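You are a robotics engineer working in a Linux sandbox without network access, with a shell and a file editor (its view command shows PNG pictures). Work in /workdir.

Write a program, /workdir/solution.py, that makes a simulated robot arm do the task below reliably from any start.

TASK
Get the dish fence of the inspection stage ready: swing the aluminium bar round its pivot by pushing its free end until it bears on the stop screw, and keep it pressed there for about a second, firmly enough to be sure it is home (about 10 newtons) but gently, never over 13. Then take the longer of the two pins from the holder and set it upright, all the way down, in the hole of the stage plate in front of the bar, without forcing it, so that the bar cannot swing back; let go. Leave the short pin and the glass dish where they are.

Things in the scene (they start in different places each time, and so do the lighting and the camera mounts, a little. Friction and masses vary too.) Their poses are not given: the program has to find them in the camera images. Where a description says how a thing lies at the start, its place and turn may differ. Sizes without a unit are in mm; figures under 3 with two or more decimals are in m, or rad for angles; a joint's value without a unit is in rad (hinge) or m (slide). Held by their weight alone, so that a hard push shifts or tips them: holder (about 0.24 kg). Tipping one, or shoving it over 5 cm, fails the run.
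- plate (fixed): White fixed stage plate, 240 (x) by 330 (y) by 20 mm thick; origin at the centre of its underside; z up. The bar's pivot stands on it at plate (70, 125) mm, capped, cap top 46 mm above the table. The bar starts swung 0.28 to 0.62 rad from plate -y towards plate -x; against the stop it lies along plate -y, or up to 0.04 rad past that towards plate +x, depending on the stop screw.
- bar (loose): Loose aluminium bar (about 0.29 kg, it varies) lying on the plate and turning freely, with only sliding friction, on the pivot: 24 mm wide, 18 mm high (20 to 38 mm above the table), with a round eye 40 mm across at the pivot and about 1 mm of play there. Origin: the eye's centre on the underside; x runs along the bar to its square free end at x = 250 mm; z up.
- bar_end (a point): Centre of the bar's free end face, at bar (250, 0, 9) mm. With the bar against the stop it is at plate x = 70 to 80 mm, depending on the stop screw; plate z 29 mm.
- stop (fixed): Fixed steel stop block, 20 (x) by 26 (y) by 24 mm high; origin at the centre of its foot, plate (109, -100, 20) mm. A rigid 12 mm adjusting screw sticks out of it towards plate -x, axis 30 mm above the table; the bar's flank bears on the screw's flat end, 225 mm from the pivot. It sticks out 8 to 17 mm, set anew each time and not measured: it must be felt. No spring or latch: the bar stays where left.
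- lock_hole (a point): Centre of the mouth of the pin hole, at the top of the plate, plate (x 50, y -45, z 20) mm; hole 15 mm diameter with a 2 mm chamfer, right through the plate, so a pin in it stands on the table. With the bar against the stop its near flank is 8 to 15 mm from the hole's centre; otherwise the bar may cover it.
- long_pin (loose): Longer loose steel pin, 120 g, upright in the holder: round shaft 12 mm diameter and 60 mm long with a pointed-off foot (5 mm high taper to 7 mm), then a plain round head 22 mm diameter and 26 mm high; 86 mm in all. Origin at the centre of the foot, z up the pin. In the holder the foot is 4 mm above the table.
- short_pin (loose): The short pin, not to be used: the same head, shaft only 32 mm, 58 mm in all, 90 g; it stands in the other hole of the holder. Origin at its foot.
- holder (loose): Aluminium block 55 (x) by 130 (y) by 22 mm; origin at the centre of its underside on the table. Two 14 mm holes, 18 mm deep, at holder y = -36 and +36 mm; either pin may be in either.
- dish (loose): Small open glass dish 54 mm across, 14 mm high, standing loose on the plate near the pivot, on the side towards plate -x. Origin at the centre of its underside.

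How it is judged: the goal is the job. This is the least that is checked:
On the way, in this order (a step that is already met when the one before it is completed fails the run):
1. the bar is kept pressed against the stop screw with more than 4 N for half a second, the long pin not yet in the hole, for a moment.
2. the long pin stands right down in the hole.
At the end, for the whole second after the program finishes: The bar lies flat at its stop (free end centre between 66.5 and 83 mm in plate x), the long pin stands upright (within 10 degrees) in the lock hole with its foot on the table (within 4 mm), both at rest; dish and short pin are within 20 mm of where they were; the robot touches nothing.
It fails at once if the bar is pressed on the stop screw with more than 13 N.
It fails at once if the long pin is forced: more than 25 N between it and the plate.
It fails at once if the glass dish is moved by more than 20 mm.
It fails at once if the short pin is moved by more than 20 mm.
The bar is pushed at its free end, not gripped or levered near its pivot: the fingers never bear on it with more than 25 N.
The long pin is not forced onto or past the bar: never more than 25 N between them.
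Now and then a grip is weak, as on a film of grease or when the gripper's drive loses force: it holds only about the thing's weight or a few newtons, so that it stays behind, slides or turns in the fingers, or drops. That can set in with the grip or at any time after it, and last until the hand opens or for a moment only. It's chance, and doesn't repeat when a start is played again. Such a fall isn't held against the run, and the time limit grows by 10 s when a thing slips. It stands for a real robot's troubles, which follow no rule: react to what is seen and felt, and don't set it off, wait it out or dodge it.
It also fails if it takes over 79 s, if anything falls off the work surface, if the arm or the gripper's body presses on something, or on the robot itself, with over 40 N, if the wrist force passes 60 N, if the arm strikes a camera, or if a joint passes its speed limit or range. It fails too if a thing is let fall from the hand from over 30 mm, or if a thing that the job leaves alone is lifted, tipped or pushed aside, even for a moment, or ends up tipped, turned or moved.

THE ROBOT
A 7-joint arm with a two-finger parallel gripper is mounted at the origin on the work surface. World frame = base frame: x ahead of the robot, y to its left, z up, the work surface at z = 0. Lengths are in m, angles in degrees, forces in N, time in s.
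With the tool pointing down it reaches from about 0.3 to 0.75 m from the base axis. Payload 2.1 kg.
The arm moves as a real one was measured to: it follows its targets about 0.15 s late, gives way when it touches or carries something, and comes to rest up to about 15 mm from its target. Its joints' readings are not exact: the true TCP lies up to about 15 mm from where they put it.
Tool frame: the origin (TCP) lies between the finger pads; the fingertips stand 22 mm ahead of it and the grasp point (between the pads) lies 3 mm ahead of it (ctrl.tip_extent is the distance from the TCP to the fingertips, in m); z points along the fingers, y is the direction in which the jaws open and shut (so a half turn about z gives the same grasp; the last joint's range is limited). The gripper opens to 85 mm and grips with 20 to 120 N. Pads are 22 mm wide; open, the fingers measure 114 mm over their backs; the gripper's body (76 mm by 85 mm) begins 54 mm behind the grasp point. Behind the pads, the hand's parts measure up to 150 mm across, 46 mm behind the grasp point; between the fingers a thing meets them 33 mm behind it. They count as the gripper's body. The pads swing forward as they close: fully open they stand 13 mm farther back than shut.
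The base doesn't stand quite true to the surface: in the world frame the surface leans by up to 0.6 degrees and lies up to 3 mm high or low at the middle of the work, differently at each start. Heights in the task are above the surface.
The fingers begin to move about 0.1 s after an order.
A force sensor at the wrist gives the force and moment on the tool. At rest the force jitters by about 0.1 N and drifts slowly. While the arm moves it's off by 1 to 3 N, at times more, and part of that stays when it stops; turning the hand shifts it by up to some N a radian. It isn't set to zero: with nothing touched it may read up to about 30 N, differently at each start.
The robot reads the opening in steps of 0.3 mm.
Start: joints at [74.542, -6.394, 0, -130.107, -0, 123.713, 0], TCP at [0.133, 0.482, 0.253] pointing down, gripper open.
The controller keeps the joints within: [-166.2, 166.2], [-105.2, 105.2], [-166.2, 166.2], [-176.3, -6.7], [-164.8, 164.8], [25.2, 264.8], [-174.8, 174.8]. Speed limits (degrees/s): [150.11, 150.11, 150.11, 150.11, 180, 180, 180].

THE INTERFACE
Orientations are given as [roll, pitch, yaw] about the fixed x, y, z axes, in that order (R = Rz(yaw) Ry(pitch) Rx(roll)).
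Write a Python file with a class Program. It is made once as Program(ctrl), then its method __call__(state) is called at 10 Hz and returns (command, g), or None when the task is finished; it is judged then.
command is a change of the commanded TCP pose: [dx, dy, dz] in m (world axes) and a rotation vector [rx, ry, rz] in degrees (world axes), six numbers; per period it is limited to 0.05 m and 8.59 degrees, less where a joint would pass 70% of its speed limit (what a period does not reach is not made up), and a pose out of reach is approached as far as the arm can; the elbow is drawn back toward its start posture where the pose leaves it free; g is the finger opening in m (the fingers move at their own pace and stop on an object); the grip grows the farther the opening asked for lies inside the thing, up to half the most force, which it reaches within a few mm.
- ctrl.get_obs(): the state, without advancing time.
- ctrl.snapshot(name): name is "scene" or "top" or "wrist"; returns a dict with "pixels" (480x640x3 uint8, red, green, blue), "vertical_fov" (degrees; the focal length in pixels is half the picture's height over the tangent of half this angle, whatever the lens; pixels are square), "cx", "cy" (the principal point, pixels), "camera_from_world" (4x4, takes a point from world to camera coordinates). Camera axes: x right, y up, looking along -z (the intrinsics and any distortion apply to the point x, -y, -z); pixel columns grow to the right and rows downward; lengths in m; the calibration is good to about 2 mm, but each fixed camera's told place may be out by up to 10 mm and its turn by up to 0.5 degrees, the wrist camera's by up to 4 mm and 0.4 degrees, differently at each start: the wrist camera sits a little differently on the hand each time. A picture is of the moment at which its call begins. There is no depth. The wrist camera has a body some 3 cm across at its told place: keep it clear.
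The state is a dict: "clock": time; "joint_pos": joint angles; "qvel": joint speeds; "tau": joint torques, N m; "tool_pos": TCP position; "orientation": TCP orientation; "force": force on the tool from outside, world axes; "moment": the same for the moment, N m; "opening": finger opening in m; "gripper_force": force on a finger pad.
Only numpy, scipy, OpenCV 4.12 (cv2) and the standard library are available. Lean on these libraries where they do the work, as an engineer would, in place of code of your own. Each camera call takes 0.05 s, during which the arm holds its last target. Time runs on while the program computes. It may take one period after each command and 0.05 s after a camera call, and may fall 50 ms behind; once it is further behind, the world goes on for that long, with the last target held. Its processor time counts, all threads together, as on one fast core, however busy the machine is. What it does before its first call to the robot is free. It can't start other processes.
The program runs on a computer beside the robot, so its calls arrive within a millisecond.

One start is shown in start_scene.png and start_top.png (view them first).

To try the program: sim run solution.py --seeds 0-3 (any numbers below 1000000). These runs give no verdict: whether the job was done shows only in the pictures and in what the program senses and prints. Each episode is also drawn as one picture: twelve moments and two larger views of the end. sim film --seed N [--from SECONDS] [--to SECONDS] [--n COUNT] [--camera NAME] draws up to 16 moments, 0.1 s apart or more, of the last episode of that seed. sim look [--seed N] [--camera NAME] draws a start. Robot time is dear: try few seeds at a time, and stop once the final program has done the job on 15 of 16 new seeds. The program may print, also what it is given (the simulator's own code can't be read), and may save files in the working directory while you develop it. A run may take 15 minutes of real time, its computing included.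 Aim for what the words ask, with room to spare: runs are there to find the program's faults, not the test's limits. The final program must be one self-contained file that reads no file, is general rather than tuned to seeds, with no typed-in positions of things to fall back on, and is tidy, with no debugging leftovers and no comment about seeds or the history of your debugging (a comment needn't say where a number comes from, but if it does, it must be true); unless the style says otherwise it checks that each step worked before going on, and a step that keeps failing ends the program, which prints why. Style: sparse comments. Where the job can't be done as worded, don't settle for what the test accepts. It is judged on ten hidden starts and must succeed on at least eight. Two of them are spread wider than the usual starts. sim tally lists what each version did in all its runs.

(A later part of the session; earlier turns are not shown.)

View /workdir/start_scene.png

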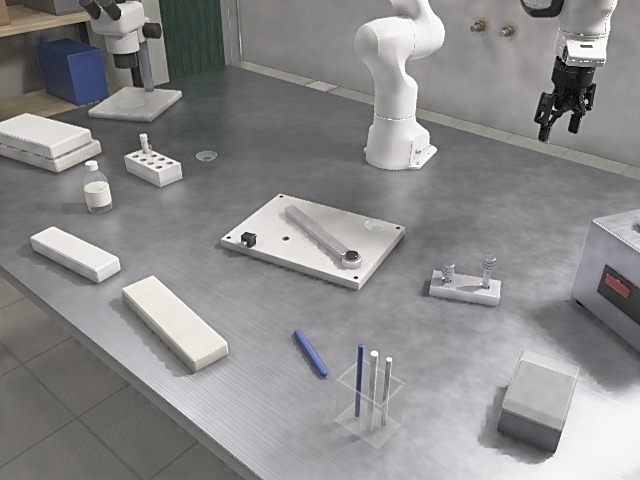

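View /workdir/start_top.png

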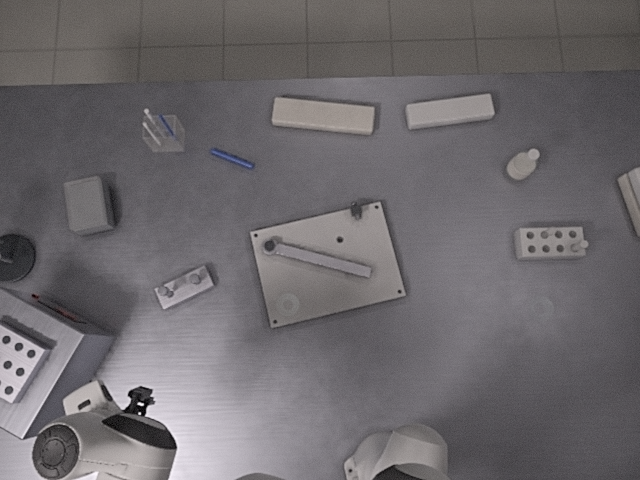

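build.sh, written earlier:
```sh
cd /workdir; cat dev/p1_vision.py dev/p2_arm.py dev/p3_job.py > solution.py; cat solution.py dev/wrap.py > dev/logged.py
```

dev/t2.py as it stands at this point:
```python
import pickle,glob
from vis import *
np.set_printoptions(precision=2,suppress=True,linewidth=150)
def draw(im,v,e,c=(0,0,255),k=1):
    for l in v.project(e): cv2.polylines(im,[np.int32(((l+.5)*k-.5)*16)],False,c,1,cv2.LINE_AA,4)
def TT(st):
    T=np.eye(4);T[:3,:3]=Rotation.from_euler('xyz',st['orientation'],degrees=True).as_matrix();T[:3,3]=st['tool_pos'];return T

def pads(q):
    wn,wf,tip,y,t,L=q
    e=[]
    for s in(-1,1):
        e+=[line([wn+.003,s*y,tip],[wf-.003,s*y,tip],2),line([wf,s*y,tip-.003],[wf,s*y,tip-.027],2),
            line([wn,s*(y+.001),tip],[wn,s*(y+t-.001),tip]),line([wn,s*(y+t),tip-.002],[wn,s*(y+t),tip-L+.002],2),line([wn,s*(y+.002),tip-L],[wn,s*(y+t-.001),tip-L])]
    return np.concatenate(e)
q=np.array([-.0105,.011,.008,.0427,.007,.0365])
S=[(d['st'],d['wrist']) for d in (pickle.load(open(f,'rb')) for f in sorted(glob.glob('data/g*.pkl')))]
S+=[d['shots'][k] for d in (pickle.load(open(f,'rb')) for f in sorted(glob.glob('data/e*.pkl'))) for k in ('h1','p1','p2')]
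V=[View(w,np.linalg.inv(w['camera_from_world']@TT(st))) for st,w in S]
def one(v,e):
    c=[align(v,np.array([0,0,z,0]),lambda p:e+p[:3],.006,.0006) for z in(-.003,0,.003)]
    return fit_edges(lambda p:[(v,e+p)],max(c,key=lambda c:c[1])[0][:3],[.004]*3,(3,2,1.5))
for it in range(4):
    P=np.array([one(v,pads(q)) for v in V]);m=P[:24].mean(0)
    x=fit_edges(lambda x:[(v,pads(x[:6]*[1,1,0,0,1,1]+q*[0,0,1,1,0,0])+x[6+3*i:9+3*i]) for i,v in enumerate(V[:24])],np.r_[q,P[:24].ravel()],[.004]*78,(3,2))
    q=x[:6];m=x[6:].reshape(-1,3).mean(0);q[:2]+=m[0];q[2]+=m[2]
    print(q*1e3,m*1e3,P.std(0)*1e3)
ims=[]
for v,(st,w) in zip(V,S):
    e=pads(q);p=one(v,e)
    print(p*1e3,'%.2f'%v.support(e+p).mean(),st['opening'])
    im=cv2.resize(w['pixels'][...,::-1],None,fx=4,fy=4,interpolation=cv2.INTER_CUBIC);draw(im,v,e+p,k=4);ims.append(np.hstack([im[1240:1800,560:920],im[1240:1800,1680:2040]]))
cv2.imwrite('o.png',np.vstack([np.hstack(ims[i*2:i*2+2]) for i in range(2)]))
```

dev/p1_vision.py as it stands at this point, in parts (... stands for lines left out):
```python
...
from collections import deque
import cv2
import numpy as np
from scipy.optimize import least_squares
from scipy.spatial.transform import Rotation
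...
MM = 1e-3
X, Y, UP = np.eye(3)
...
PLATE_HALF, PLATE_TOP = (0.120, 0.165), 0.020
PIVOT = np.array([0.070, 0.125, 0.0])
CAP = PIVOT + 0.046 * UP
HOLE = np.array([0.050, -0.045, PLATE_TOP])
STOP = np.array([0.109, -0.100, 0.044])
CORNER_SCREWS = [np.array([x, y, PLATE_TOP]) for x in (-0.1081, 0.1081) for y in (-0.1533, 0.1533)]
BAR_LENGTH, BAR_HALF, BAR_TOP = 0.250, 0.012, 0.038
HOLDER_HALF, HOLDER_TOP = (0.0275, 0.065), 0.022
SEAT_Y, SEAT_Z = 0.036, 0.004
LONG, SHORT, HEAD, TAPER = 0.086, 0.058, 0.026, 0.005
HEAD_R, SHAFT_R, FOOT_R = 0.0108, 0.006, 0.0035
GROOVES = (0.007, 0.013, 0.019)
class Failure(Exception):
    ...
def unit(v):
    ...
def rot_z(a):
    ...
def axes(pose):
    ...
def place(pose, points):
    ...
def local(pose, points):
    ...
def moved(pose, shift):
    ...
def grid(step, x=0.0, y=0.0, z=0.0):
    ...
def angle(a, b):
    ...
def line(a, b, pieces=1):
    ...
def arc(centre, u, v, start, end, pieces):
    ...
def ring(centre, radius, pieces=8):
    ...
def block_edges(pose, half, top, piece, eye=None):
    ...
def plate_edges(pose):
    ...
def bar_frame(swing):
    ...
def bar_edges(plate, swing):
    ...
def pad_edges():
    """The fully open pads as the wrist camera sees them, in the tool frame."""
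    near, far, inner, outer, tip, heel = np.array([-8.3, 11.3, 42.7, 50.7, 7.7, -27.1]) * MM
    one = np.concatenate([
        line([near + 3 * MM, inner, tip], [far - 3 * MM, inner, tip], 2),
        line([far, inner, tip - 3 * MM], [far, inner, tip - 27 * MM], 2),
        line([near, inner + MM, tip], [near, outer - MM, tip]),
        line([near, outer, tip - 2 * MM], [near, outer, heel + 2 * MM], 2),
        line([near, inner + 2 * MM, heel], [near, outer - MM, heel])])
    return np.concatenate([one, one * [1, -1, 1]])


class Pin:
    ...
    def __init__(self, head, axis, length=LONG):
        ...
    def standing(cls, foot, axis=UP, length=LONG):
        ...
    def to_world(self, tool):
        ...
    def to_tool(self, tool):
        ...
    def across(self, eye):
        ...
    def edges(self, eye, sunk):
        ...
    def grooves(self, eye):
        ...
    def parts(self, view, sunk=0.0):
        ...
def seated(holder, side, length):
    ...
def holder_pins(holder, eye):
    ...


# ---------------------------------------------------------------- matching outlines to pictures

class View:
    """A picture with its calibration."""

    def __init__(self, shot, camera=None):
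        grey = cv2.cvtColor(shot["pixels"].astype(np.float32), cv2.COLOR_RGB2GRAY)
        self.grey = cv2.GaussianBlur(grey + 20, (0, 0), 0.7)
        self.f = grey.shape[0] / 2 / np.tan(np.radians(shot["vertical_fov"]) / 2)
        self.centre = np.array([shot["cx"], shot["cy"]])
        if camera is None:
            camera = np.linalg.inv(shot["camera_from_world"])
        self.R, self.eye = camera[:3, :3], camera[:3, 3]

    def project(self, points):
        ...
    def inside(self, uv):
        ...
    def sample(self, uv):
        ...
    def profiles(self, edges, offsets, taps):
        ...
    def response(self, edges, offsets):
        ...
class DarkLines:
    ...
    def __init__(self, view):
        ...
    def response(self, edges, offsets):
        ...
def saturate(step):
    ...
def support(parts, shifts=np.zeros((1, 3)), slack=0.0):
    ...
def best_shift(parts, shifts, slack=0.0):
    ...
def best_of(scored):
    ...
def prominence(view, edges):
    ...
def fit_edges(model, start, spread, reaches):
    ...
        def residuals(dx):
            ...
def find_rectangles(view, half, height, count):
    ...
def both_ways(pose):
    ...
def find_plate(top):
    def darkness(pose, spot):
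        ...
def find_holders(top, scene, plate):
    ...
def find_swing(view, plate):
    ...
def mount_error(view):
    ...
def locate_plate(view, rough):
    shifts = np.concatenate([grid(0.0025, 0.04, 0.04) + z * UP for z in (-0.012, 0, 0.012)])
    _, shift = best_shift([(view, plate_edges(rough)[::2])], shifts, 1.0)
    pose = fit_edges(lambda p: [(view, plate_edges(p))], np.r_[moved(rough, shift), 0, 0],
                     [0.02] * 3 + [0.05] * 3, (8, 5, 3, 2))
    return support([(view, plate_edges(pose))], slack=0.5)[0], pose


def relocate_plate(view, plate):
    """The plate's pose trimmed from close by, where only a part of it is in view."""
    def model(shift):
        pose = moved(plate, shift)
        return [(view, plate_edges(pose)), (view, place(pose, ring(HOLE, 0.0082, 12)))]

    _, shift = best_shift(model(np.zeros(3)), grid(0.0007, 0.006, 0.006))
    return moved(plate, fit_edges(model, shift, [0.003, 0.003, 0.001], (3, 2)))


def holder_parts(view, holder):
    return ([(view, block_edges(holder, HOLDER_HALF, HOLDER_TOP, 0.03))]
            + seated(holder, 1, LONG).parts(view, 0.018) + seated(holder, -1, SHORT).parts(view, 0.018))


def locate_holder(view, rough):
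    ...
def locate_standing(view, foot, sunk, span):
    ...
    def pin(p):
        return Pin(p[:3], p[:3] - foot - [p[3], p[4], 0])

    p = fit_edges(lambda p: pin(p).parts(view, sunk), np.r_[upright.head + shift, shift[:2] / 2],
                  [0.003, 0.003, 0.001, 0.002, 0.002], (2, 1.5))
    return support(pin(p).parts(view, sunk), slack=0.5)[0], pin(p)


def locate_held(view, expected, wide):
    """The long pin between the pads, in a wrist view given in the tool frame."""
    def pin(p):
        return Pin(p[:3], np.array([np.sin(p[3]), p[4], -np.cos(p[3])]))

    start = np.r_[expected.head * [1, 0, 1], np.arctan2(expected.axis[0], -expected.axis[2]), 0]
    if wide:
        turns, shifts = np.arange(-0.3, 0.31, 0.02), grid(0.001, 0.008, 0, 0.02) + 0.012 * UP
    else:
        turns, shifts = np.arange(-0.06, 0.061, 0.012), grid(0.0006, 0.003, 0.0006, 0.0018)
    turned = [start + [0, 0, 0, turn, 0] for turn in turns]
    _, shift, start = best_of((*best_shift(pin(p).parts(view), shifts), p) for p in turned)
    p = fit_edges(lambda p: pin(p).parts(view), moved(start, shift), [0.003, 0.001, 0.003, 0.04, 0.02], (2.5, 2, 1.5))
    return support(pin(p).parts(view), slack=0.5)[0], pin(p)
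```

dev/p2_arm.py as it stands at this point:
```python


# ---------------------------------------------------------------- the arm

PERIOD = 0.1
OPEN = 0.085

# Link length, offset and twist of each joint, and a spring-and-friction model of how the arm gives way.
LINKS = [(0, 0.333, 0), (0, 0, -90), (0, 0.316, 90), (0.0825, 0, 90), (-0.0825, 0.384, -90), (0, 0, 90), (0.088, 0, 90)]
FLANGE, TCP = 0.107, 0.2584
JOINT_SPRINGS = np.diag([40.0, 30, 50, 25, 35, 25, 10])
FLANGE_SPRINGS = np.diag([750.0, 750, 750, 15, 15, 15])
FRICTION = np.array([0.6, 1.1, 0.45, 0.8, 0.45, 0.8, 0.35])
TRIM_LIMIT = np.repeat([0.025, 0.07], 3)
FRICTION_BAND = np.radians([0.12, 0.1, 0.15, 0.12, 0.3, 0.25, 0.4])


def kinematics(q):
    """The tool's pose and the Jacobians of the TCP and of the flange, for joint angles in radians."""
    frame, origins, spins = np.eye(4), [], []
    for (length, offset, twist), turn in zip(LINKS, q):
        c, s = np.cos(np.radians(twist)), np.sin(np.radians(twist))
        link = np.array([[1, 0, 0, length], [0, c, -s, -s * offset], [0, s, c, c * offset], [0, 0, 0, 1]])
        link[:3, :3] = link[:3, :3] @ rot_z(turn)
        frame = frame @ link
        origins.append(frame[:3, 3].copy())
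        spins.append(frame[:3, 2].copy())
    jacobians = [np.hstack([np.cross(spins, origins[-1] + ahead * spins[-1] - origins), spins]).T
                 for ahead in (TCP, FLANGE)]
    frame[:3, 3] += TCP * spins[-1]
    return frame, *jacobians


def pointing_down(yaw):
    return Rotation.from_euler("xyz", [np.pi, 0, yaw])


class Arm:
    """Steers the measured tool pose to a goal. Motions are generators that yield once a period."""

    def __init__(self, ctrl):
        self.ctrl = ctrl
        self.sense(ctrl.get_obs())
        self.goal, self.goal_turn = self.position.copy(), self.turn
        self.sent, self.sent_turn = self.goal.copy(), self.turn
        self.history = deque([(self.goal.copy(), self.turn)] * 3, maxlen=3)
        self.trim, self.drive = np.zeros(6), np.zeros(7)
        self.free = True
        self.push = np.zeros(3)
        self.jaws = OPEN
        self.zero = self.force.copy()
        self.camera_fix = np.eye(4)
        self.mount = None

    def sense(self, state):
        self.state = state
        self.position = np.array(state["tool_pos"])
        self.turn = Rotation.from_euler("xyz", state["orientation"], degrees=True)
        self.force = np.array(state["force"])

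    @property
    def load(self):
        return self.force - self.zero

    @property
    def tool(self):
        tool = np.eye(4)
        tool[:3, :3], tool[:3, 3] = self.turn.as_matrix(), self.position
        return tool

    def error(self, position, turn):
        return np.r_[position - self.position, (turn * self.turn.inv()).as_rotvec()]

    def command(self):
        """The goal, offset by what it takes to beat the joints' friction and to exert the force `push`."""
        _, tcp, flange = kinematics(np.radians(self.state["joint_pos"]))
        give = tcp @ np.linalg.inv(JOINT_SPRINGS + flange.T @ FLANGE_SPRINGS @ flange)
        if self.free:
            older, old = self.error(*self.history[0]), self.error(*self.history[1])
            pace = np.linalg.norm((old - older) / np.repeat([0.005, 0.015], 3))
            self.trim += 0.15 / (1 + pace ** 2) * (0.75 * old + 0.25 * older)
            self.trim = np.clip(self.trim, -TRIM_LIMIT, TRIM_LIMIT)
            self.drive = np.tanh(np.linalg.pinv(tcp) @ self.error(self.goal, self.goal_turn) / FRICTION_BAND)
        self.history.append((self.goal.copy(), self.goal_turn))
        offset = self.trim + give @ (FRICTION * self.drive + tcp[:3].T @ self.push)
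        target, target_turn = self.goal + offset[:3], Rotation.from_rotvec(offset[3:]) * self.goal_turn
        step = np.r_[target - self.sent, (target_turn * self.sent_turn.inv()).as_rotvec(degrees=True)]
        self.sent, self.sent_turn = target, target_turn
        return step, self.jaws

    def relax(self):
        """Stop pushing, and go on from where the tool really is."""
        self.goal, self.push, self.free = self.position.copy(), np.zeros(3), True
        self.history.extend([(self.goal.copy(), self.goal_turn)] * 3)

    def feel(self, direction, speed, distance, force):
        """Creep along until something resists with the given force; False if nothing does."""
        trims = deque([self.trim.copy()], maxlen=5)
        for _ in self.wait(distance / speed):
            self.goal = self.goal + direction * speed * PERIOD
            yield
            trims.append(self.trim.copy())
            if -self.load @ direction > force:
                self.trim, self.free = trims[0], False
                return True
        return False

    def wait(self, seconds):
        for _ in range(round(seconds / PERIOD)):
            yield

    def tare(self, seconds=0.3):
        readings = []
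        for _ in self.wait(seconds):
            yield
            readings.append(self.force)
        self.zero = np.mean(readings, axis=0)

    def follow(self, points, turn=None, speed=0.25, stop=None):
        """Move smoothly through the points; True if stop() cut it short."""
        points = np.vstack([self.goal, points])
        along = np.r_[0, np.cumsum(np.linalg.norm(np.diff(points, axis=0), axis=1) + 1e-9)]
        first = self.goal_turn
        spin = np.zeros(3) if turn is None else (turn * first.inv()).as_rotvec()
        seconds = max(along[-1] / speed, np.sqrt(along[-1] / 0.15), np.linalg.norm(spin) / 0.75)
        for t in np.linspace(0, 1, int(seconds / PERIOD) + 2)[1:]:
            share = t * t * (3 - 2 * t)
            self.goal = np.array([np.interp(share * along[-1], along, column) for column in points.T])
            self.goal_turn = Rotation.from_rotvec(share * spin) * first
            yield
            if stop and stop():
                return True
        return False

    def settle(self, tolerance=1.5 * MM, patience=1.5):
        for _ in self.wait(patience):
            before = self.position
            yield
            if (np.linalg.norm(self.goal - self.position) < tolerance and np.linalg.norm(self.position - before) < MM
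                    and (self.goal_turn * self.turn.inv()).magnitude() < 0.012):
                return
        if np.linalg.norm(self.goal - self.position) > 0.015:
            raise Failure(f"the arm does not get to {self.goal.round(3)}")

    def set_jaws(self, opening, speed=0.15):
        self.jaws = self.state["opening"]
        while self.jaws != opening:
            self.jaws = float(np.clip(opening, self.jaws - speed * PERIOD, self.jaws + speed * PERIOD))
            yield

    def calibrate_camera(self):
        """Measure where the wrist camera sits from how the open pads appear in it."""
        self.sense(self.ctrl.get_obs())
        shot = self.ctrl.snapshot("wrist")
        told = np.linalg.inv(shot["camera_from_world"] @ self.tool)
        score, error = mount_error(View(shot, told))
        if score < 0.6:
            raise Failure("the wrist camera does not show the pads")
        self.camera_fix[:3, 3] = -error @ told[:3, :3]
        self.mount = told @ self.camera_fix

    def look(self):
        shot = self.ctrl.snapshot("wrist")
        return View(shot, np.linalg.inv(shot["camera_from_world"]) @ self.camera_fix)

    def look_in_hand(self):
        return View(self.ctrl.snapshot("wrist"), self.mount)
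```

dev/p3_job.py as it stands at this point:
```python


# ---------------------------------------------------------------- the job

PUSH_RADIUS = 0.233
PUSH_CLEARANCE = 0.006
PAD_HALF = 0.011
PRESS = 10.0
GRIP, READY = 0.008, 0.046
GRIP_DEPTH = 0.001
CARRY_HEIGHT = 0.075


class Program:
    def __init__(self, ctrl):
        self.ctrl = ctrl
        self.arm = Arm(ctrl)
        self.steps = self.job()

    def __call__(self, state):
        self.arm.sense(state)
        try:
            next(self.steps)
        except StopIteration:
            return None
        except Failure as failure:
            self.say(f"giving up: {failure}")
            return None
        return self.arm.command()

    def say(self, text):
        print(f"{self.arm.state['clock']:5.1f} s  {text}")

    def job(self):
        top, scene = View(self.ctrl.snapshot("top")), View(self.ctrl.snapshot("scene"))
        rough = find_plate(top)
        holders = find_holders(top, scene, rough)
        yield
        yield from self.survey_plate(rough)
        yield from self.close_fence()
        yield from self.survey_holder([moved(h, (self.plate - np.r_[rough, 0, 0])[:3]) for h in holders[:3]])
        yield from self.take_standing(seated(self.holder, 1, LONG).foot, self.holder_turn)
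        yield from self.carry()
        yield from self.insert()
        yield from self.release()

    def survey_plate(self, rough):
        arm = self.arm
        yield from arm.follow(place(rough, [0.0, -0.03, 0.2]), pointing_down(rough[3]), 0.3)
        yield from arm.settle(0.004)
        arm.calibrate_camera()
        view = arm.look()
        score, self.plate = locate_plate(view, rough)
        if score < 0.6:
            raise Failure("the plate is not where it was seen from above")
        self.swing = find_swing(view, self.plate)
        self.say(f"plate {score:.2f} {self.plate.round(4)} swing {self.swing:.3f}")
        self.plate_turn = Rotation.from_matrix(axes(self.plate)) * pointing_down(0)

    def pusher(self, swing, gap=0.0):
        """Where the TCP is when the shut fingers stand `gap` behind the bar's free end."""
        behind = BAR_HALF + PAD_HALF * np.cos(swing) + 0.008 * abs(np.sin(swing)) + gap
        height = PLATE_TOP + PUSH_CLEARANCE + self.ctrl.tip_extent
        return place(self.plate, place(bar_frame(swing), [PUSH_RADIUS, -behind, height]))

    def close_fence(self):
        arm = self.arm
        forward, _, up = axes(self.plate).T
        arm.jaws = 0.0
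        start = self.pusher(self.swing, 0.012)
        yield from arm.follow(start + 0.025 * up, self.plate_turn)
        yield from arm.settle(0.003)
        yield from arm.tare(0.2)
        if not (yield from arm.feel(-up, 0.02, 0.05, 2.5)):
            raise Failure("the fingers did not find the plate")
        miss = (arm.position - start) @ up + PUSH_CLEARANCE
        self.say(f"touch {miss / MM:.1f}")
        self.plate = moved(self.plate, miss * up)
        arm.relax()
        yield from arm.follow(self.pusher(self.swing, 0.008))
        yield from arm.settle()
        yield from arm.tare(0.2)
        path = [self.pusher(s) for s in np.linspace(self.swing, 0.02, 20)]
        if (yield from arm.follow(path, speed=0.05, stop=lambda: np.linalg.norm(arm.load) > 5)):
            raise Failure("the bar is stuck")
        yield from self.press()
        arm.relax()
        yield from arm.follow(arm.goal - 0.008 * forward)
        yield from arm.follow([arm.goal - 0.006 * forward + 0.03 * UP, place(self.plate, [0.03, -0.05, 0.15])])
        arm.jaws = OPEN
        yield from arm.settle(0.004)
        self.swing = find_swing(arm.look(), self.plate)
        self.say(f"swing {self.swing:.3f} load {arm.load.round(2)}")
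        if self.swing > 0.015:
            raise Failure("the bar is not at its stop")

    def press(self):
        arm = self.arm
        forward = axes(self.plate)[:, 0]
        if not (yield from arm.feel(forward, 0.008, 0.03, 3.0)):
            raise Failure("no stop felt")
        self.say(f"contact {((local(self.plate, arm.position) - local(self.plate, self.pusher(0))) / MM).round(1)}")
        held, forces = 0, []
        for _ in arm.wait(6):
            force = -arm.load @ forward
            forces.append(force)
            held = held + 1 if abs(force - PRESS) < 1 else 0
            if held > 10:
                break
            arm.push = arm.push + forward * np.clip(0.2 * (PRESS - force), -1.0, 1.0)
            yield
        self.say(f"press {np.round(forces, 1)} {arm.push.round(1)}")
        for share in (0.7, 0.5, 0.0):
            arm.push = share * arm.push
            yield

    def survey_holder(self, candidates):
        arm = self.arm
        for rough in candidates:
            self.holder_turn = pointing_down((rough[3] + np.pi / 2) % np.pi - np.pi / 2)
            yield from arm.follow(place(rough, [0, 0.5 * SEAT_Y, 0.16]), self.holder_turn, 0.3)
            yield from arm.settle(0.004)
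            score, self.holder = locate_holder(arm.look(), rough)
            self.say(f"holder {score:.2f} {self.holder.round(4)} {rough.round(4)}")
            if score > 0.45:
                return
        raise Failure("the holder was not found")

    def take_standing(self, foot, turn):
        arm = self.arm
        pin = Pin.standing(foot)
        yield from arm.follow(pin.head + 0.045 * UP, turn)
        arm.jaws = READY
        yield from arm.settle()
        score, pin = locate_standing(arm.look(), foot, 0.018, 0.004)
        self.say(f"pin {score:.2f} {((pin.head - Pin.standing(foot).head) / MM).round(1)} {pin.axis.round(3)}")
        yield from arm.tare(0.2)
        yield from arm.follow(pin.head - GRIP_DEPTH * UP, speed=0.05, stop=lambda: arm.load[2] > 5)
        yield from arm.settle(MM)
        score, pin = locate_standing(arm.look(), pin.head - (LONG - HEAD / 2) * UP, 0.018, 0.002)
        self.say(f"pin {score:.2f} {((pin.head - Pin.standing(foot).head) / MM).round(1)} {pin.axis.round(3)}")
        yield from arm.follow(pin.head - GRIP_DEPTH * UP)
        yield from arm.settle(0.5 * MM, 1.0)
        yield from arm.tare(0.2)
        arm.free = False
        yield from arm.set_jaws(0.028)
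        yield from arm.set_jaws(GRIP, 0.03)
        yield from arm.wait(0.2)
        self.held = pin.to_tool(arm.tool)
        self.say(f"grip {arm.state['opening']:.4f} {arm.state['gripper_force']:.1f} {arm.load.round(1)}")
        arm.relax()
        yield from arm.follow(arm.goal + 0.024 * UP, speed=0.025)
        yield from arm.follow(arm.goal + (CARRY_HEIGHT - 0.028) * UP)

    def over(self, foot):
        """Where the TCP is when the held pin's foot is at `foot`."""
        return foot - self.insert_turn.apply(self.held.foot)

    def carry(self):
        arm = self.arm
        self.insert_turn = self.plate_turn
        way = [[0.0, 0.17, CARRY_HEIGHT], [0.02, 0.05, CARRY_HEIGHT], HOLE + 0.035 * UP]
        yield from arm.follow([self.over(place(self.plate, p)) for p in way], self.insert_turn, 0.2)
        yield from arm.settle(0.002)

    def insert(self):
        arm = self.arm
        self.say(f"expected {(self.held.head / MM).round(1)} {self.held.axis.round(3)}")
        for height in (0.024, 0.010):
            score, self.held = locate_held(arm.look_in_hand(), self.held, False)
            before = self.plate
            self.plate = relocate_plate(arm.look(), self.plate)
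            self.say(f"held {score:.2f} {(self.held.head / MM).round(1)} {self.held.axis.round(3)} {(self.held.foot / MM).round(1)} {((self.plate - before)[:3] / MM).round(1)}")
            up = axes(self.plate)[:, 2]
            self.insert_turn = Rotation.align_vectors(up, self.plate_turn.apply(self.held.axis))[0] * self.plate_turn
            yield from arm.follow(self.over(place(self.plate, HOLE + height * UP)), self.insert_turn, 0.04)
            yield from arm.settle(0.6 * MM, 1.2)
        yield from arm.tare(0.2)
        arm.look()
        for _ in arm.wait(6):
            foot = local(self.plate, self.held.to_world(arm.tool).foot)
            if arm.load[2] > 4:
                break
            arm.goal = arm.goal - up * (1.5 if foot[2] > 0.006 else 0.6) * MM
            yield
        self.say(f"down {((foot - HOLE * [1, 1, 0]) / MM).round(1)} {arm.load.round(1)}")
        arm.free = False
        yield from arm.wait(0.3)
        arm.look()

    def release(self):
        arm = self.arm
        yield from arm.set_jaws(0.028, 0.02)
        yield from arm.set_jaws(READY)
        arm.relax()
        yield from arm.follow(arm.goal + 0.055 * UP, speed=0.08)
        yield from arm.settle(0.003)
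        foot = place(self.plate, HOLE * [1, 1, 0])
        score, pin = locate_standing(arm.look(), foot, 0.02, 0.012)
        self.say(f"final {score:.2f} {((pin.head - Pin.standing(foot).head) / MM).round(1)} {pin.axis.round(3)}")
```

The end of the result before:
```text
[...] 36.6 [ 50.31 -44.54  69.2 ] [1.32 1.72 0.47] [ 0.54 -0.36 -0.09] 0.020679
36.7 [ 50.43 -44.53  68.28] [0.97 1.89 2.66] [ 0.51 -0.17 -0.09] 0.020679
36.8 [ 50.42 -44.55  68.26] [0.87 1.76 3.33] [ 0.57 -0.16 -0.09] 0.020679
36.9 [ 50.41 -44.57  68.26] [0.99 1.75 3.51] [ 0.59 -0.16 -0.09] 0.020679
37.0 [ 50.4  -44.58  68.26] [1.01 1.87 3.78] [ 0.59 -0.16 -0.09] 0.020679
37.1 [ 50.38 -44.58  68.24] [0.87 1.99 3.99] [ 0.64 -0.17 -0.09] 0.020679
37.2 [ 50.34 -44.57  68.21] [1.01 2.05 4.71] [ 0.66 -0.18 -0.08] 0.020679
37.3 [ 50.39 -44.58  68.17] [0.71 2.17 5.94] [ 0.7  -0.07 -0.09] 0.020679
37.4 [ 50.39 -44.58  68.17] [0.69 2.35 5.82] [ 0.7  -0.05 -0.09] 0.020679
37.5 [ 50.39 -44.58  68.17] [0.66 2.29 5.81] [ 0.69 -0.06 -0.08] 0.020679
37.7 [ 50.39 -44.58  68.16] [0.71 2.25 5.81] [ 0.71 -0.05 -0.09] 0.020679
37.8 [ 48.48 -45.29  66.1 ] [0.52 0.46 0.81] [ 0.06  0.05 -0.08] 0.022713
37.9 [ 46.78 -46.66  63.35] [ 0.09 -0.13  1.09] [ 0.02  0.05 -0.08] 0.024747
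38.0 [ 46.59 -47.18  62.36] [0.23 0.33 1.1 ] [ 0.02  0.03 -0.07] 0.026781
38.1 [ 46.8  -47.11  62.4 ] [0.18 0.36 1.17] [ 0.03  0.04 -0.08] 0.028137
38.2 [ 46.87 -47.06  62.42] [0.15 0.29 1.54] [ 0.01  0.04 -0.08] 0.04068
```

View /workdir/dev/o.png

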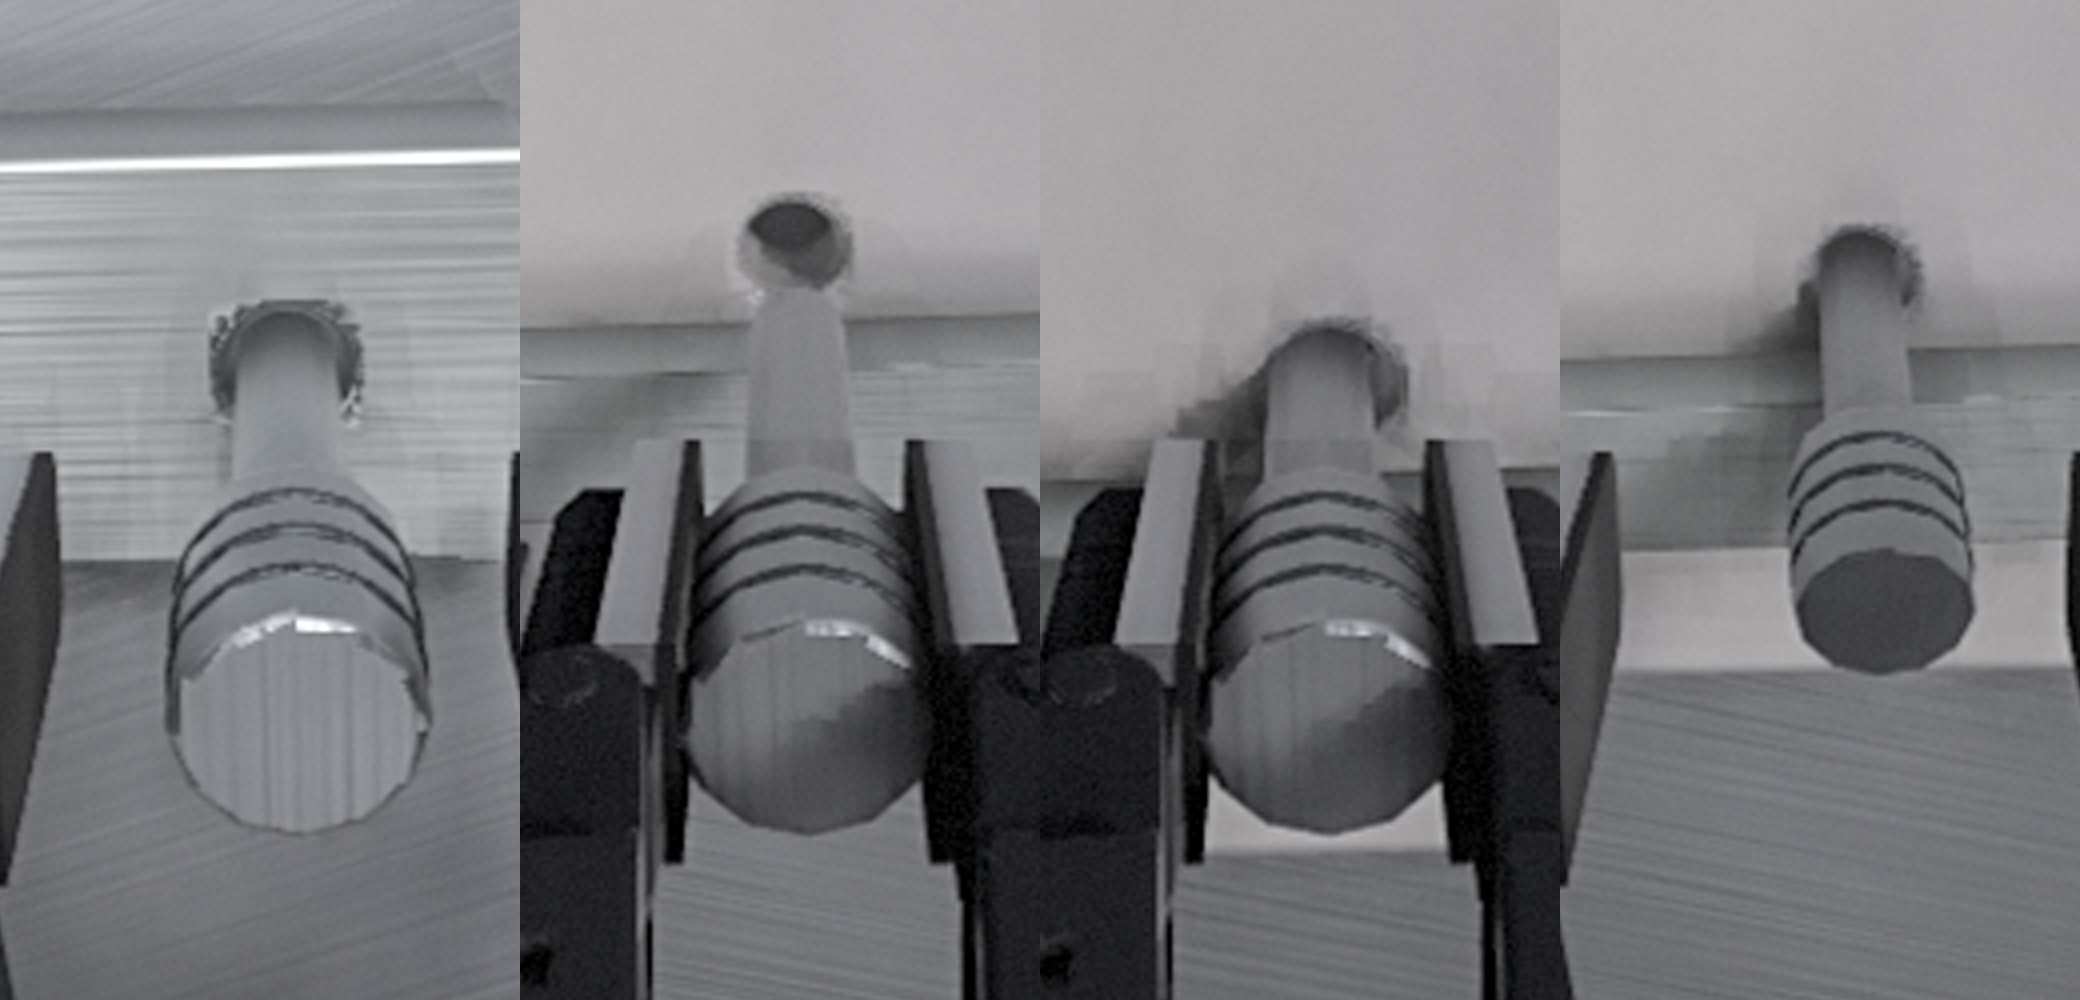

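```bash
cd /workdir/dev; sed -i 's/^V=\[View(w,np.linalg.inv.*/&\nfor v in V: v.f*=1.01/; s/^q=np.array(\[-.0105,.011,.008/q=np.array([-.0095,.011,.008/' t2.py; python3 t2.py | sed -n '1,4p;6p;9p;12,13p;29,40p'
```

```text
[-8.23 11.39  8.28 42.7   8.   35.27] [0.17 0.48 0.28] [1.73 1.37 1.98]
[-8.2  11.38  8.39 42.7   8.07 34.98] [-0.04  0.5   0.12] [1.68 1.36 1.64]
[-8.2  11.38  8.4  42.7   8.07 34.97] [0.  0.5 0. ] [1.68 1.36 1.6 ]
[-8.18 11.37  8.41 42.7   8.09 34.96] [0.01 0.5  0.01] [1.68 1.36 1.61]
[ 1.43 -0.98 -0.43] 0.95 0.085428
[-3.32 -0.52  2.57] 0.94 0.085428
[-0.68  1.41 -0.14] 0.94 0.085428
[ 0.5   1.83 -0.43] 0.98 0.085428
[ 1.89 -0.97  0.16] 0.94 0.085089
[ 1.81 -0.94  0.23] 0.88 0.085089
[ 1.79 -0.97  0.17] 0.95 0.085089
[-3.01 -0.54  3.37] 0.97 0.085089
[-3.08 -0.55  3.46] 0.96 0.085089
[-3.02 -0.55  3.34] 0.97 0.085089
[-0.34  1.39  0.51] 0.97 0.085089
[-0.38  1.41  0.43] 0.90 0.085089
[-0.31  1.4   0.55] 0.93 0.085089
[0.82 1.8  0.81] 0.97 0.085089
[0.8  1.81 0.8 ] 0.96 0.085089
[0.79 1.81 0.74] 0.97 0.085089
```

```bash
cd /workdir/dev; python3 - <<'E'
s=open('p1_vision.py').read()
s=s.replace("[-8.3, 11.3, 42.7, 50.7, 7.7, -27.1]","[-7.8, 11.7, 42.7, 50.8, 9.1, -25.9]")
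s=s.replace("def __init__(self, shot, camera=None):","def __init__(self, shot, camera=None, zoom=1.0):").replace("self.f = grey.shape[0]","self.f = zoom * grey.shape[0]")
a=s.index('def relocate_plate');b=s.index('def holder_parts')
s=s[:a]+'''def relocate_plate(view, plate):
    """The plate's pose trimmed from close by, where only a part of it is in view."""
    _, shift = best_shift([(view, plate_edges(plate))], grid(0.001, 0.005, 0.005))
    return fit_edges(lambda p: [(view, plate_edges(p))], moved(plate, shift),
                     [0.003, 0.003, 0.0003, 0.003, 0.001, 0.001], (3, 2))


'''+s[b:]
a=s.index('def locate_held')
s=s[:a]+'''def locate_held(view, expected, down):
    """The long pin between the pads, where it may have slid or turned; all in the tool frame."""
    def pin(p):
        return Pin(p[:3], np.array([np.sin(p[3]), p[4], -np.cos(p[3])]))

    def slides(first, last):
        return np.arange(first, last, 0.0006)[:, None] * unit(down * [1, 0, 1])

    p = np.r_[expected.head * [1, 0, 1], np.arctan2(expected.axis[0], -expected.axis[2]), 0]
    p = moved(p, best_shift(pin(p).parts(view), slides(-0.015, 0.036))[1])
    turned = [p + [0, 0, 0, turn, 0] for turn in np.arange(-0.3, 0.31, 0.015)]
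    _, shift, p = best_of((*best_shift(pin(t).parts(view), slides(-0.0024, 0.0025)), t) for t in turned)
    p = fit_edges(lambda q: pin(q).parts(view), moved(p, shift), [0.001, 0.001, 0.001, 0.04, 0.02], (2.5, 1.5))
    return support(pin(p).parts(view), slack=0.5)[0], pin(p)
'''
open('p1_vision.py','w').write(s)
s=open('p2_arm.py').read()
s=s.replace("View(shot, told)","View(shot, told, WRIST_ZOOM)").replace("@ self.camera_fix)\n","@ self.camera_fix, WRIST_ZOOM)\n").replace('"wrist"), self.mount)','"wrist"), self.mount, WRIST_ZOOM)')
s=s.replace("OPEN = 0.085\n","OPEN = 0.085\nWRIST_ZOOM = 1.01  # the wrist camera's focal length over the one it reports\n")
open('p2_arm.py','w').write(s)
E
cat > p3_job.py <<'E'


# ---------------------------------------------------------------- the job

PUSH_RADIUS, PUSH_CLEARANCE, PAD_HALF = 0.233, 0.006, 0.011
PRESS = 10.0
GRIP, READY = 0.008, 0.046
PIN_WEIGHT = 1.2
CARRY_HEIGHT = 0.075
SEEN = 0.45


class Slipped(Exception):
    pass


class Program:
    def __init__(self, ctrl):
        self.ctrl = ctrl
        self.arm = Arm(ctrl)
        self.steps = self.job()
        self.plate = self.holder = self.held = None

    def __call__(self, state):
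        self.arm.sense(state)
        try:
            next(self.steps)
        except StopIteration:
            return None
        except Failure as failure:
            self.say(f"giving up: {failure}")
            return None
        return self.arm.command()

    def say(self, text):
        print(f"{self.arm.state['clock']:5.1f} s  {text}")

    @property
    def over_plate(self):
        return Rotation.from_matrix(axes(self.plate)) * pointing_down(0)

    @property
    def over_holder(self):
        return pointing_down((self.holder[3] + np.pi / 2) % np.pi - np.pi / 2)

    @property
    def socket(self):
        return place(self.plate, HOLE * [1, 1, 0])

    def job(self):
        top, scene = View(self.ctrl.snapshot("top")), View(self.ctrl.snapshot("scene"))
        rough = find_plate(top)
        holders = find_holders(top, scene, rough)
        yield
        swing = yield from self.survey_plate(rough)
        yield from self.close_fence(swing)
        yield from self.survey_holder([moved(h, self.plate[:3] - rough[:3]) for h in holders[:3]])
        yield from self.take_standing(seated(self.holder, 1, LONG).foot, self.over_holder, 0.004)
        yield from self.carry()
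        yield from self.insert()
        yield from self.release()

    # ---- the bar

    def survey_plate(self, rough):
        arm = self.arm
        yield from arm.follow(place(rough, [0.0, -0.03, 0.2]), pointing_down(rough[3]), 0.3)
        yield from arm.settle(0.006)
        arm.calibrate_camera()
        view = arm.look()
        score, self.plate = locate_plate(view, rough)
        if score < 0.6:
            raise Failure("the plate is not where it was seen from above")
        return find_swing(view, self.plate)

    def pusher(self, swing, gap=0.0):
        """Where the TCP is when the shut fingers stand `gap` behind the bar's free end."""
        behind = BAR_HALF + PAD_HALF * np.cos(swing) + 0.008 * abs(np.sin(swing)) + gap
        height = PLATE_TOP + PUSH_CLEARANCE + self.ctrl.tip_extent
        return place(self.plate, place(bar_frame(swing), [PUSH_RADIUS, -behind, height]))

    def close_fence(self, swing):
        arm = self.arm
        for _ in range(3):
            forward, _, up = axes(self.plate).T
            yield from self.get_behind_bar(swing)
            path = [self.pusher(s, 0.001) for s in np.linspace(max(swing, 0.015), 0.015, 20)]
            stuck = yield from arm.follow(path, speed=0.05, stop=lambda: np.linalg.norm(arm.load) > 5)
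            pressed = not stuck and (yield from self.press(forward))
            arm.relax()
            yield from arm.follow(arm.goal - 0.006 * forward)
            yield from arm.follow([arm.goal - 0.008 * forward + 0.03 * up, place(self.plate, [0.03, -0.05, 0.13])])
            arm.jaws = OPEN
            yield from arm.settle(0.006)
            swing = find_swing(arm.look(), self.plate)
            self.say(f"bar at {swing:.3f} rad; force left over {arm.load.round(1)} N")
            if pressed and swing < 0.012:
                return
        raise Failure("the bar could not be pressed against its stop")

    def get_behind_bar(self, swing):
        """Lower the shut fingers behind the bar, and take the plate's height by touch."""
        arm = self.arm
        up = axes(self.plate)[:, 2]
        arm.jaws = 0.0
        start = self.pusher(swing, 0.012)
        yield from arm.follow(start + 0.03 * up, self.over_plate)
        yield from arm.settle(0.004)
        yield from arm.tare(0.1)
        yield from arm.follow(start, speed=0.04, stop=lambda: arm.load @ up > 4)
        touched = yield from arm.feel(-up, 0.01, 0.02, 2.5)
        miss = (arm.position - start) @ up + PUSH_CLEARANCE
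        self.say(f"DBG touch {miss / MM:.1f} swing {swing:.3f}")
        arm.relax()
        if not touched or abs(miss) > 0.01:
            raise Failure("the plate was not felt where it was seen")
        self.plate = moved(self.plate, miss * up)
        yield from arm.follow(self.pusher(swing, 0.009))
        yield from arm.settle()
        yield from arm.tare(0.3)

    def press(self, forward):
        """Feel for the stop screw and bear on it for a second; True if that worked."""
        arm = self.arm
        if not (yield from arm.feel(forward, 0.008, 0.028, 3.0)):
            return False
        self.say(f"DBG contact {((local(self.plate, arm.position) - local(self.plate, self.pusher(0))) / MM).round(1)}")
        held = []
        for _ in arm.wait(6):
            force = -arm.load @ forward
            held = held + [force] if abs(force - PRESS) < 1 else []
            if len(held) > 10:
                self.say(f"pressed with {min(held):.1f} to {max(held):.1f} N for a second")
                break
            arm.push = arm.push + forward * np.clip(0.2 * (PRESS - force), -1.0, 1.0)
            yield
        for share in (0.7, 0.5, 0.0):
            arm.push = share * arm.push
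            yield
        return len(held) > 10

    # ---- taking the pin

    def survey_holder(self, candidates):
        arm = self.arm
        for self.holder in candidates:
            yield from arm.follow(place(self.holder, [0, 0.5 * SEAT_Y, 0.16]), self.over_holder, 0.3)
            yield from arm.settle(0.006)
            score, holder = locate_holder(arm.look(), self.holder)
            self.say(f"DBG holder {score:.2f} {((holder - self.holder) / MM).round(1)}")
            if score > 0.4:
                self.holder = holder
                return
        raise Failure("the holder with its two pins was not found")

    def take_standing(self, foot, turn, span):
        arm = self.arm
        yield from arm.follow(Pin.standing(foot).head + 0.045 * UP, turn)
        arm.jaws = READY
        yield from arm.settle(0.003)
        score, pin = locate_standing(arm.look(), foot, 0.018, span)
        self.say(f"DBG pin {score:.2f} {((pin.head - Pin.standing(foot).head) / MM).round(1)} {pin.axis.round(3)}")
        yield from arm.tare(0.1)
        yield from arm.follow(pin.head, speed=0.05, stop=lambda: arm.load[2] > 5)
        yield from arm.settle(MM)
        score, pin = locate_standing(arm.look(), pin.head - (LONG - HEAD / 2) * UP, 0.018, 0.002)
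        self.say(f"DBG pin {score:.2f} {((pin.head - Pin.standing(foot).head) / MM).round(1)} {pin.axis.round(3)}")
        yield from self.grip(pin, pin.head)
        yield from arm.follow(arm.goal + 0.012 * UP, speed=0.025)
        self.check_held()
        yield from arm.follow(arm.goal + 0.012 * UP, speed=0.025)
        yield from arm.follow(arm.goal + (CARRY_HEIGHT - 0.028) * UP)
        self.check_held()

    def grip(self, pin, at):
        arm = self.arm
        arm.jaws = 0.03
        yield from arm.follow(at)
        yield from arm.settle(0.6 * MM, 1.0)
        yield from arm.tare(0.1)
        arm.free = False
        yield from arm.set_jaws(0.017, 0.03)
        arm.jaws = GRIP
        yield from arm.wait(0.3)
        self.held = pin.to_tool(arm.tool)
        self.say(f"DBG grip {arm.state['opening']:.4f} {arm.state['gripper_force']:.1f} {arm.load.round(1)} {(self.held.head / MM).round(1)}")
        arm.relax()

    def check_held(self):
        arm = self.arm
        score, self.held = locate_held(arm.look_in_hand(), self.held, arm.turn.inv().apply(-UP))
        self.say(f"DBG held {score:.2f} {(self.held.head / MM).round(1)} {self.held.axis.round(3)} {(self.held.foot / MM).round(1)} {arm.state['opening']:.4f} {arm.state['gripper_force']:.1f}")

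    # ---- setting the pin

    def upright(self):
        """The tool's turn that holds the pin upright over the plate."""
        turn = self.over_plate
        return Rotation.align_vectors(axes(self.plate)[:, 2], turn.apply(self.held.axis))[0] * turn

    def holding(self, foot):
        """Where the TCP is when the upright pin's foot is at a point given in the plate's frame."""
        return place(self.plate, foot) - self.upright().apply(self.held.foot)

    def foot(self):
        return local(self.plate, self.held.to_world(self.arm.tool).foot)

    def carry(self):
        arm = self.arm
        way = [[0.0, 0.17, CARRY_HEIGHT], [0.02, 0.05, CARRY_HEIGHT], HOLE + 0.028 * UP - 0.002 * X]
        yield from arm.follow([self.holding(p) for p in way], self.upright(), 0.2)
        yield from arm.settle(0.003)

    def insert(self):
        arm = self.arm
        for height in (0.02, 0.005):
            self.check_held()
            before = self.socket
            self.plate = relocate_plate(arm.look(), self.plate)
            self.say(f"DBG socket {((self.socket - before) / MM).round(1)}")
            yield from arm.follow(self.holding(HOLE + height * UP), self.upright(), 0.04)
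            yield from arm.settle(0.8 * MM, 1.0)
        before = self.socket
        self.plate = relocate_plate(arm.look(), self.plate)
        self.say(f"DBG socket {((self.socket - before) / MM).round(1)}")
        arm.goal = self.holding(HOLE + height * UP)
        yield from arm.tare(0.3)
        up = axes(self.plate)[:, 2]
        for _ in arm.wait(5):
            if arm.load @ up > 3 or self.foot()[2] < -0.004:
                break
            self.give_way(up)
            trim = arm.trim.copy()
            arm.goal = arm.goal - up * (1.2 if self.foot()[2] > 0.005 else 0.7) * MM
            yield
        self.say(f"DBG down {((self.foot() - HOLE * [1, 1, 0]) / MM).round(1)} {arm.load.round(1)}")
        arm.relax()
        for _ in arm.wait(0.7):
            self.give_way(up)
            arm.goal = arm.goal + up * np.clip(0.15 * (arm.load @ up - PIN_WEIGHT), -0.2, 0.5) * MM
            yield
        self.say(f"DBG rest {((self.foot() - HOLE * [1, 1, 0]) / MM).round(1)} {arm.load.round(1)}")
        arm.look()

    def give_way(self, up):
        """Move off the wall of the hole if the pin touches it."""
        side = self.arm.load - (self.arm.load @ up) * up
        if np.linalg.norm(side) > 0.6:
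            self.arm.goal = self.arm.goal + 0.35 * MM * unit(side)

    def release(self):
        arm = self.arm
        arm.free = False
        yield from arm.set_jaws(0.028, 0.03)
        yield from arm.set_jaws(READY)
        yield from arm.wait(0.1)
        arm.relax()
        yield from arm.follow(arm.goal + 0.05 * UP, speed=0.08)
        yield from arm.settle(0.004)
        score, pin = locate_standing(arm.look(), self.socket, 0.02, 0.014)
        self.say(f"DBG final {score:.2f} {((local(self.plate, pin.head) - HOLE) / MM).round(1)} {pin.axis.round(3)}")
E
sh build.sh; cd ..; sim run dev/logged.py --seeds 1-4 | tee dev/out.txt
```

```text
seed 1: ran (38.55 s, 1.2 s of it while the program computed)
  peaks (forces smoothed over 0.04 s; joint_speed as a share of its limit): {'wrist_N': 10.06, 'joint_speed': 0.37}
  printed:
    ID de99d
      7.9 s  DBG touch -0.3 swing 0.514
     12.7 s  DBG contact [ 1.8 -0.  -0. ]
     14.6 s  pressed with 9.1 to 10.0 N for a second
     16.7 s  bar at -0.011 rad; force left over [0.1 0.  0.2] N
     19.0 s  DBG holder 0.52 [ 5.2  5.9  1.5 14.6]
     20.5 s  DBG pin 0.68 [0.  1.7 0.1] [-0.01  0.02  1.  ]
     22.0 s  DBG pin 0.79 [ 0.   2.5 -1.8] [-0.003  0.015  1.   ]
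     24.1 s  DBG grip 0.0207 58.5 [0.2 0.  1.7] [-0.  -0.5  0.5]
     24.6 s  DBG held 0.72 [0.1 0.2 0.4] [-0.017 -0.    -1.   ] [ 1.4  0.2 73.4] 0.0207 58.6
     25.8 s  DBG held 0.68 [0.1 0.2 0.5] [-0.011  0.001 -1.   ] [ 0.9  0.1 73.5] 0.0207 58.6
     28.5 s  DBG held 0.68 [-0.9 -0.3 -1.3] [-0.008 -0.002 -1.   ] [-0.3 -0.1 71.7] 0.0207 58.6
     28.5 s  DBG socket [-0.4  0.3  0.5]
     29.9 s  DBG held 0.74 [-1.2 -0.2 -1.9] [-0.014  0.    -1.   ] [-0.2 -0.2 71.1] 0.0207 58.6
     29.9 s  DBG socket [-0.2  0.3  0.1]
     31.4 s  DBG socket [-0.   0.7  0.3]
     34.5 s  DBG down [ 0.4 -0.   0.3] [-0.2  0.1  3.2]
     35.2 s  DBG rest [0.6 0.1 0.4] [ 0.1 -0.   0.9]
     37.1 s  DBG final 0.65 [-0.2 -1.4 53.9] [0.003 0.004 1.   ]
seed 2: ran (38.53 s, 1.38 s of it while the program computed)
  peaks (forces smoothed over 0.04 s; joint_speed as a share of its limit): {'wrist_N': 10.15, 'joint_speed': 0.44}
  printed:
    ID 21bd6
      8.0 s  DBG touch 1.8 swing 0.478
     12.9 s  DBG contact [ 2.4  0.6 -0.1]
     14.8 s  pressed with 9.1 to 10.0 N for a second
     16.9 s  bar at -0.017 rad; force left over [-0.1 -0.2  0.3] N
     19.4 s  DBG holder 0.68 [ 4.9  2.   2.2 -0.5]
     20.8 s  DBG pin 0.75 [-2.   0.9  1.9] [-0.027  0.001  1.   ]
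     22.3 s  DBG pin 0.89 [-3.1  2.   1.9] [-0.021  0.005  1.   ]
     23.8 s  DBG grip 0.0207 58.6 [-0.2  0.2  0.6] [-0.6 -0.2 -0.1]
     24.3 s  DBG held 0.76 [-0.5 -0.5 -0.2] [-0.027 -0.001 -1.   ] [ 1.5 -0.5 72.7] 0.0207 58.6
     25.5 s  DBG held 0.47 [-0.1 -0.2  1. ] [ 0.26   0.006 -0.965] [-19.1  -0.6  71.5] 0.0207 58.6
     28.8 s  DBG held 0.75 [ 0.2 -0.5  0.9] [-0.018 -0.003 -1.   ] [ 1.5 -0.2 73.9] 0.0207 58.6
     28.8 s  DBG socket [-0.4  5.2 -0.5]
     30.3 s  DBG held 0.68 [-0.1 -0.5  0.4] [-0.02 -0.   -1.  ] [ 1.4 -0.5 73.4] 0.0207 58.6
     30.3 s  DBG socket [-0.5 -3.9 -0.7]
     31.6 s  DBG socket [-0.5  1.   0.8]
     34.5 s  DBG down [ 0.1 -0.3 -0.7] [-0.6 -0.2  4.3]
     35.2 s  DBG rest [ 0.5 -0.2 -0.6] [-0.1  0.2  0.8]
     37.1 s  DBG final 0.70 [ 0.2 -2.5 53. ] [-0.005  0.001  1.   ]
seed 3: ran (37.8 s, 1.35 s of it while the program computed)
  peaks (forces smoothed over 0.04 s; joint_speed as a share of its limit): {'wrist_N': 10.16, 'joint_speed': 0.29}
  printed:
    ID 747e2
      8.0 s  DBG touch 0.0 swing 0.478
     12.5 s  DBG contact [0.3 0.4 0.3]
     14.5 s  pressed with 9.4 to 10.1 N for a second
     16.5 s  bar at -0.008 rad; force left over [-0.2 -0.3  0.2] N
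     18.8 s  DBG holder 0.69 [ 7.7  4.  -1.3  2.2]
     20.2 s  DBG pin 0.74 [-1.1  1.4  0.4] [-0.021  0.016  1.   ]
     21.7 s  DBG pin 0.78 [-1.5  2.8  0.7] [-0.014  0.016  1.   ]
     23.6 s  DBG grip 0.0207 58.5 [ 0.1 -0.2 -0.6] [-0.3 -0.  -0.2]
     24.1 s  DBG held 0.74 [-0.2 -0.2 -0.1] [ 0.012 -0.011 -1.   ] [-1.1  0.7 72.9] 0.0207 58.6
     25.2 s  DBG held 0.66 [ 0.   0.  -5.6] [ 0.01  -0.006 -1.   ] [-0.7  0.5 67.4] 0.0207 58.6
     27.9 s  DBG held 0.64 [ 0.3 -0.2 -5.1] [ 0.016 -0.008 -1.   ] [-0.9  0.4 67.9] 0.0207 58.6
     27.9 s  DBG socket [0.3 1.8 0.4]
     29.3 s  DBG held 0.65 [ 0.4 -0.3 -5. ] [ 0.016 -0.01  -1.   ] [-0.8  0.4 68. ] 0.0207 58.6
     29.3 s  DBG socket [-0.2  0.4  0.3]
     30.8 s  DBG socket [0.  0.5 0. ]
     33.7 s  DBG down [ 0.2 -0.   1.4] [-0.6  0.4  4. ]
     34.4 s  DBG rest [0.5 0.  1.6] [-0.1 -0.1  0.9]
     36.4 s  DBG final 0.80 [-0.4 -2.2 55.8] [-0.015  0.016  1.   ]
seed 4: ran (36.99 s, 1.34 s of it while the program computed)
  peaks (forces smoothed over 0.04 s; joint_speed as a share of its limit): {'wrist_N': 10.24, 'joint_speed': 0.28}
  printed:
    ID d5492
      8.0 s  DBG touch -0.2 swing 0.475
     12.2 s  DBG contact [-2.6  0.2 -0.5]
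     14.0 s  pressed with 9.0 to 10.1 N for a second
     15.9 s  bar at 0.004 rad; force left over [ 0.  -0.2  0.5] N
     18.1 s  DBG holder 0.47 [ 3.7  6.1 -2.6 18.9]
     19.7 s  DBG pin 0.53 [-0.9  1.7 -0.3] [-0.009  0.018  1.   ]
     21.3 s  DBG pin 0.66 [-1.1  3.3 -0.2] [0.004 0.014 1.   ]
     22.7 s  DBG grip 0.0207 58.5 [0.2 0.  0.6] [-0.9 -0.7  0.2]
     23.2 s  DBG held 0.68 [-0.8 -0.1  0.3] [ 0.029 -0.002 -1.   ] [-2.9  0.1 73.3] 0.0207 58.6
     24.3 s  DBG held 0.58 [-0.3  0.1 -5. ] [ 0.031  0.    -1.   ] [-2.6  0.1 68. ] 0.0207 58.6
     27.0 s  DBG held 0.64 [-0.9 -0.2 -0.1] [-0.004 -0.004 -1.   ] [-0.6  0.1 72.9] 0.0207 58.6
     27.0 s  DBG socket [-0.4  0.7  0.5]
     28.3 s  DBG held 0.61 [-0.9 -0.1 -0.1] [-0.004 -0.003 -1.   ] [-0.6  0.1 72.9] 0.0207 58.6
     28.3 s  DBG socket [-0.1 -0.3 -0.1]
     29.4 s  DBG socket [0.1 0.5 0. ]
     32.9 s  DBG down [ 0.5  0.4 -3.1] [-0.6  0.2  3.4]
     33.6 s  DBG rest [ 0.6  0.7 -3. ] [ 0.1 -0.1  1. ]
     35.6 s  DBG final 0.62 [-2.3 -0.6 56.5] [-0.019 -0.001  1.   ]
seed 1 drawn, picture: /workdir/pics/film_36_1.png
seed 2 drawn, picture: /workdir/pics/film_36_2.png
seed 3 drawn, picture: /workdir/pics/film_36_3.png
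seed 4 drawn, picture: /workdir/pics/film_36_4.png
4 run
```

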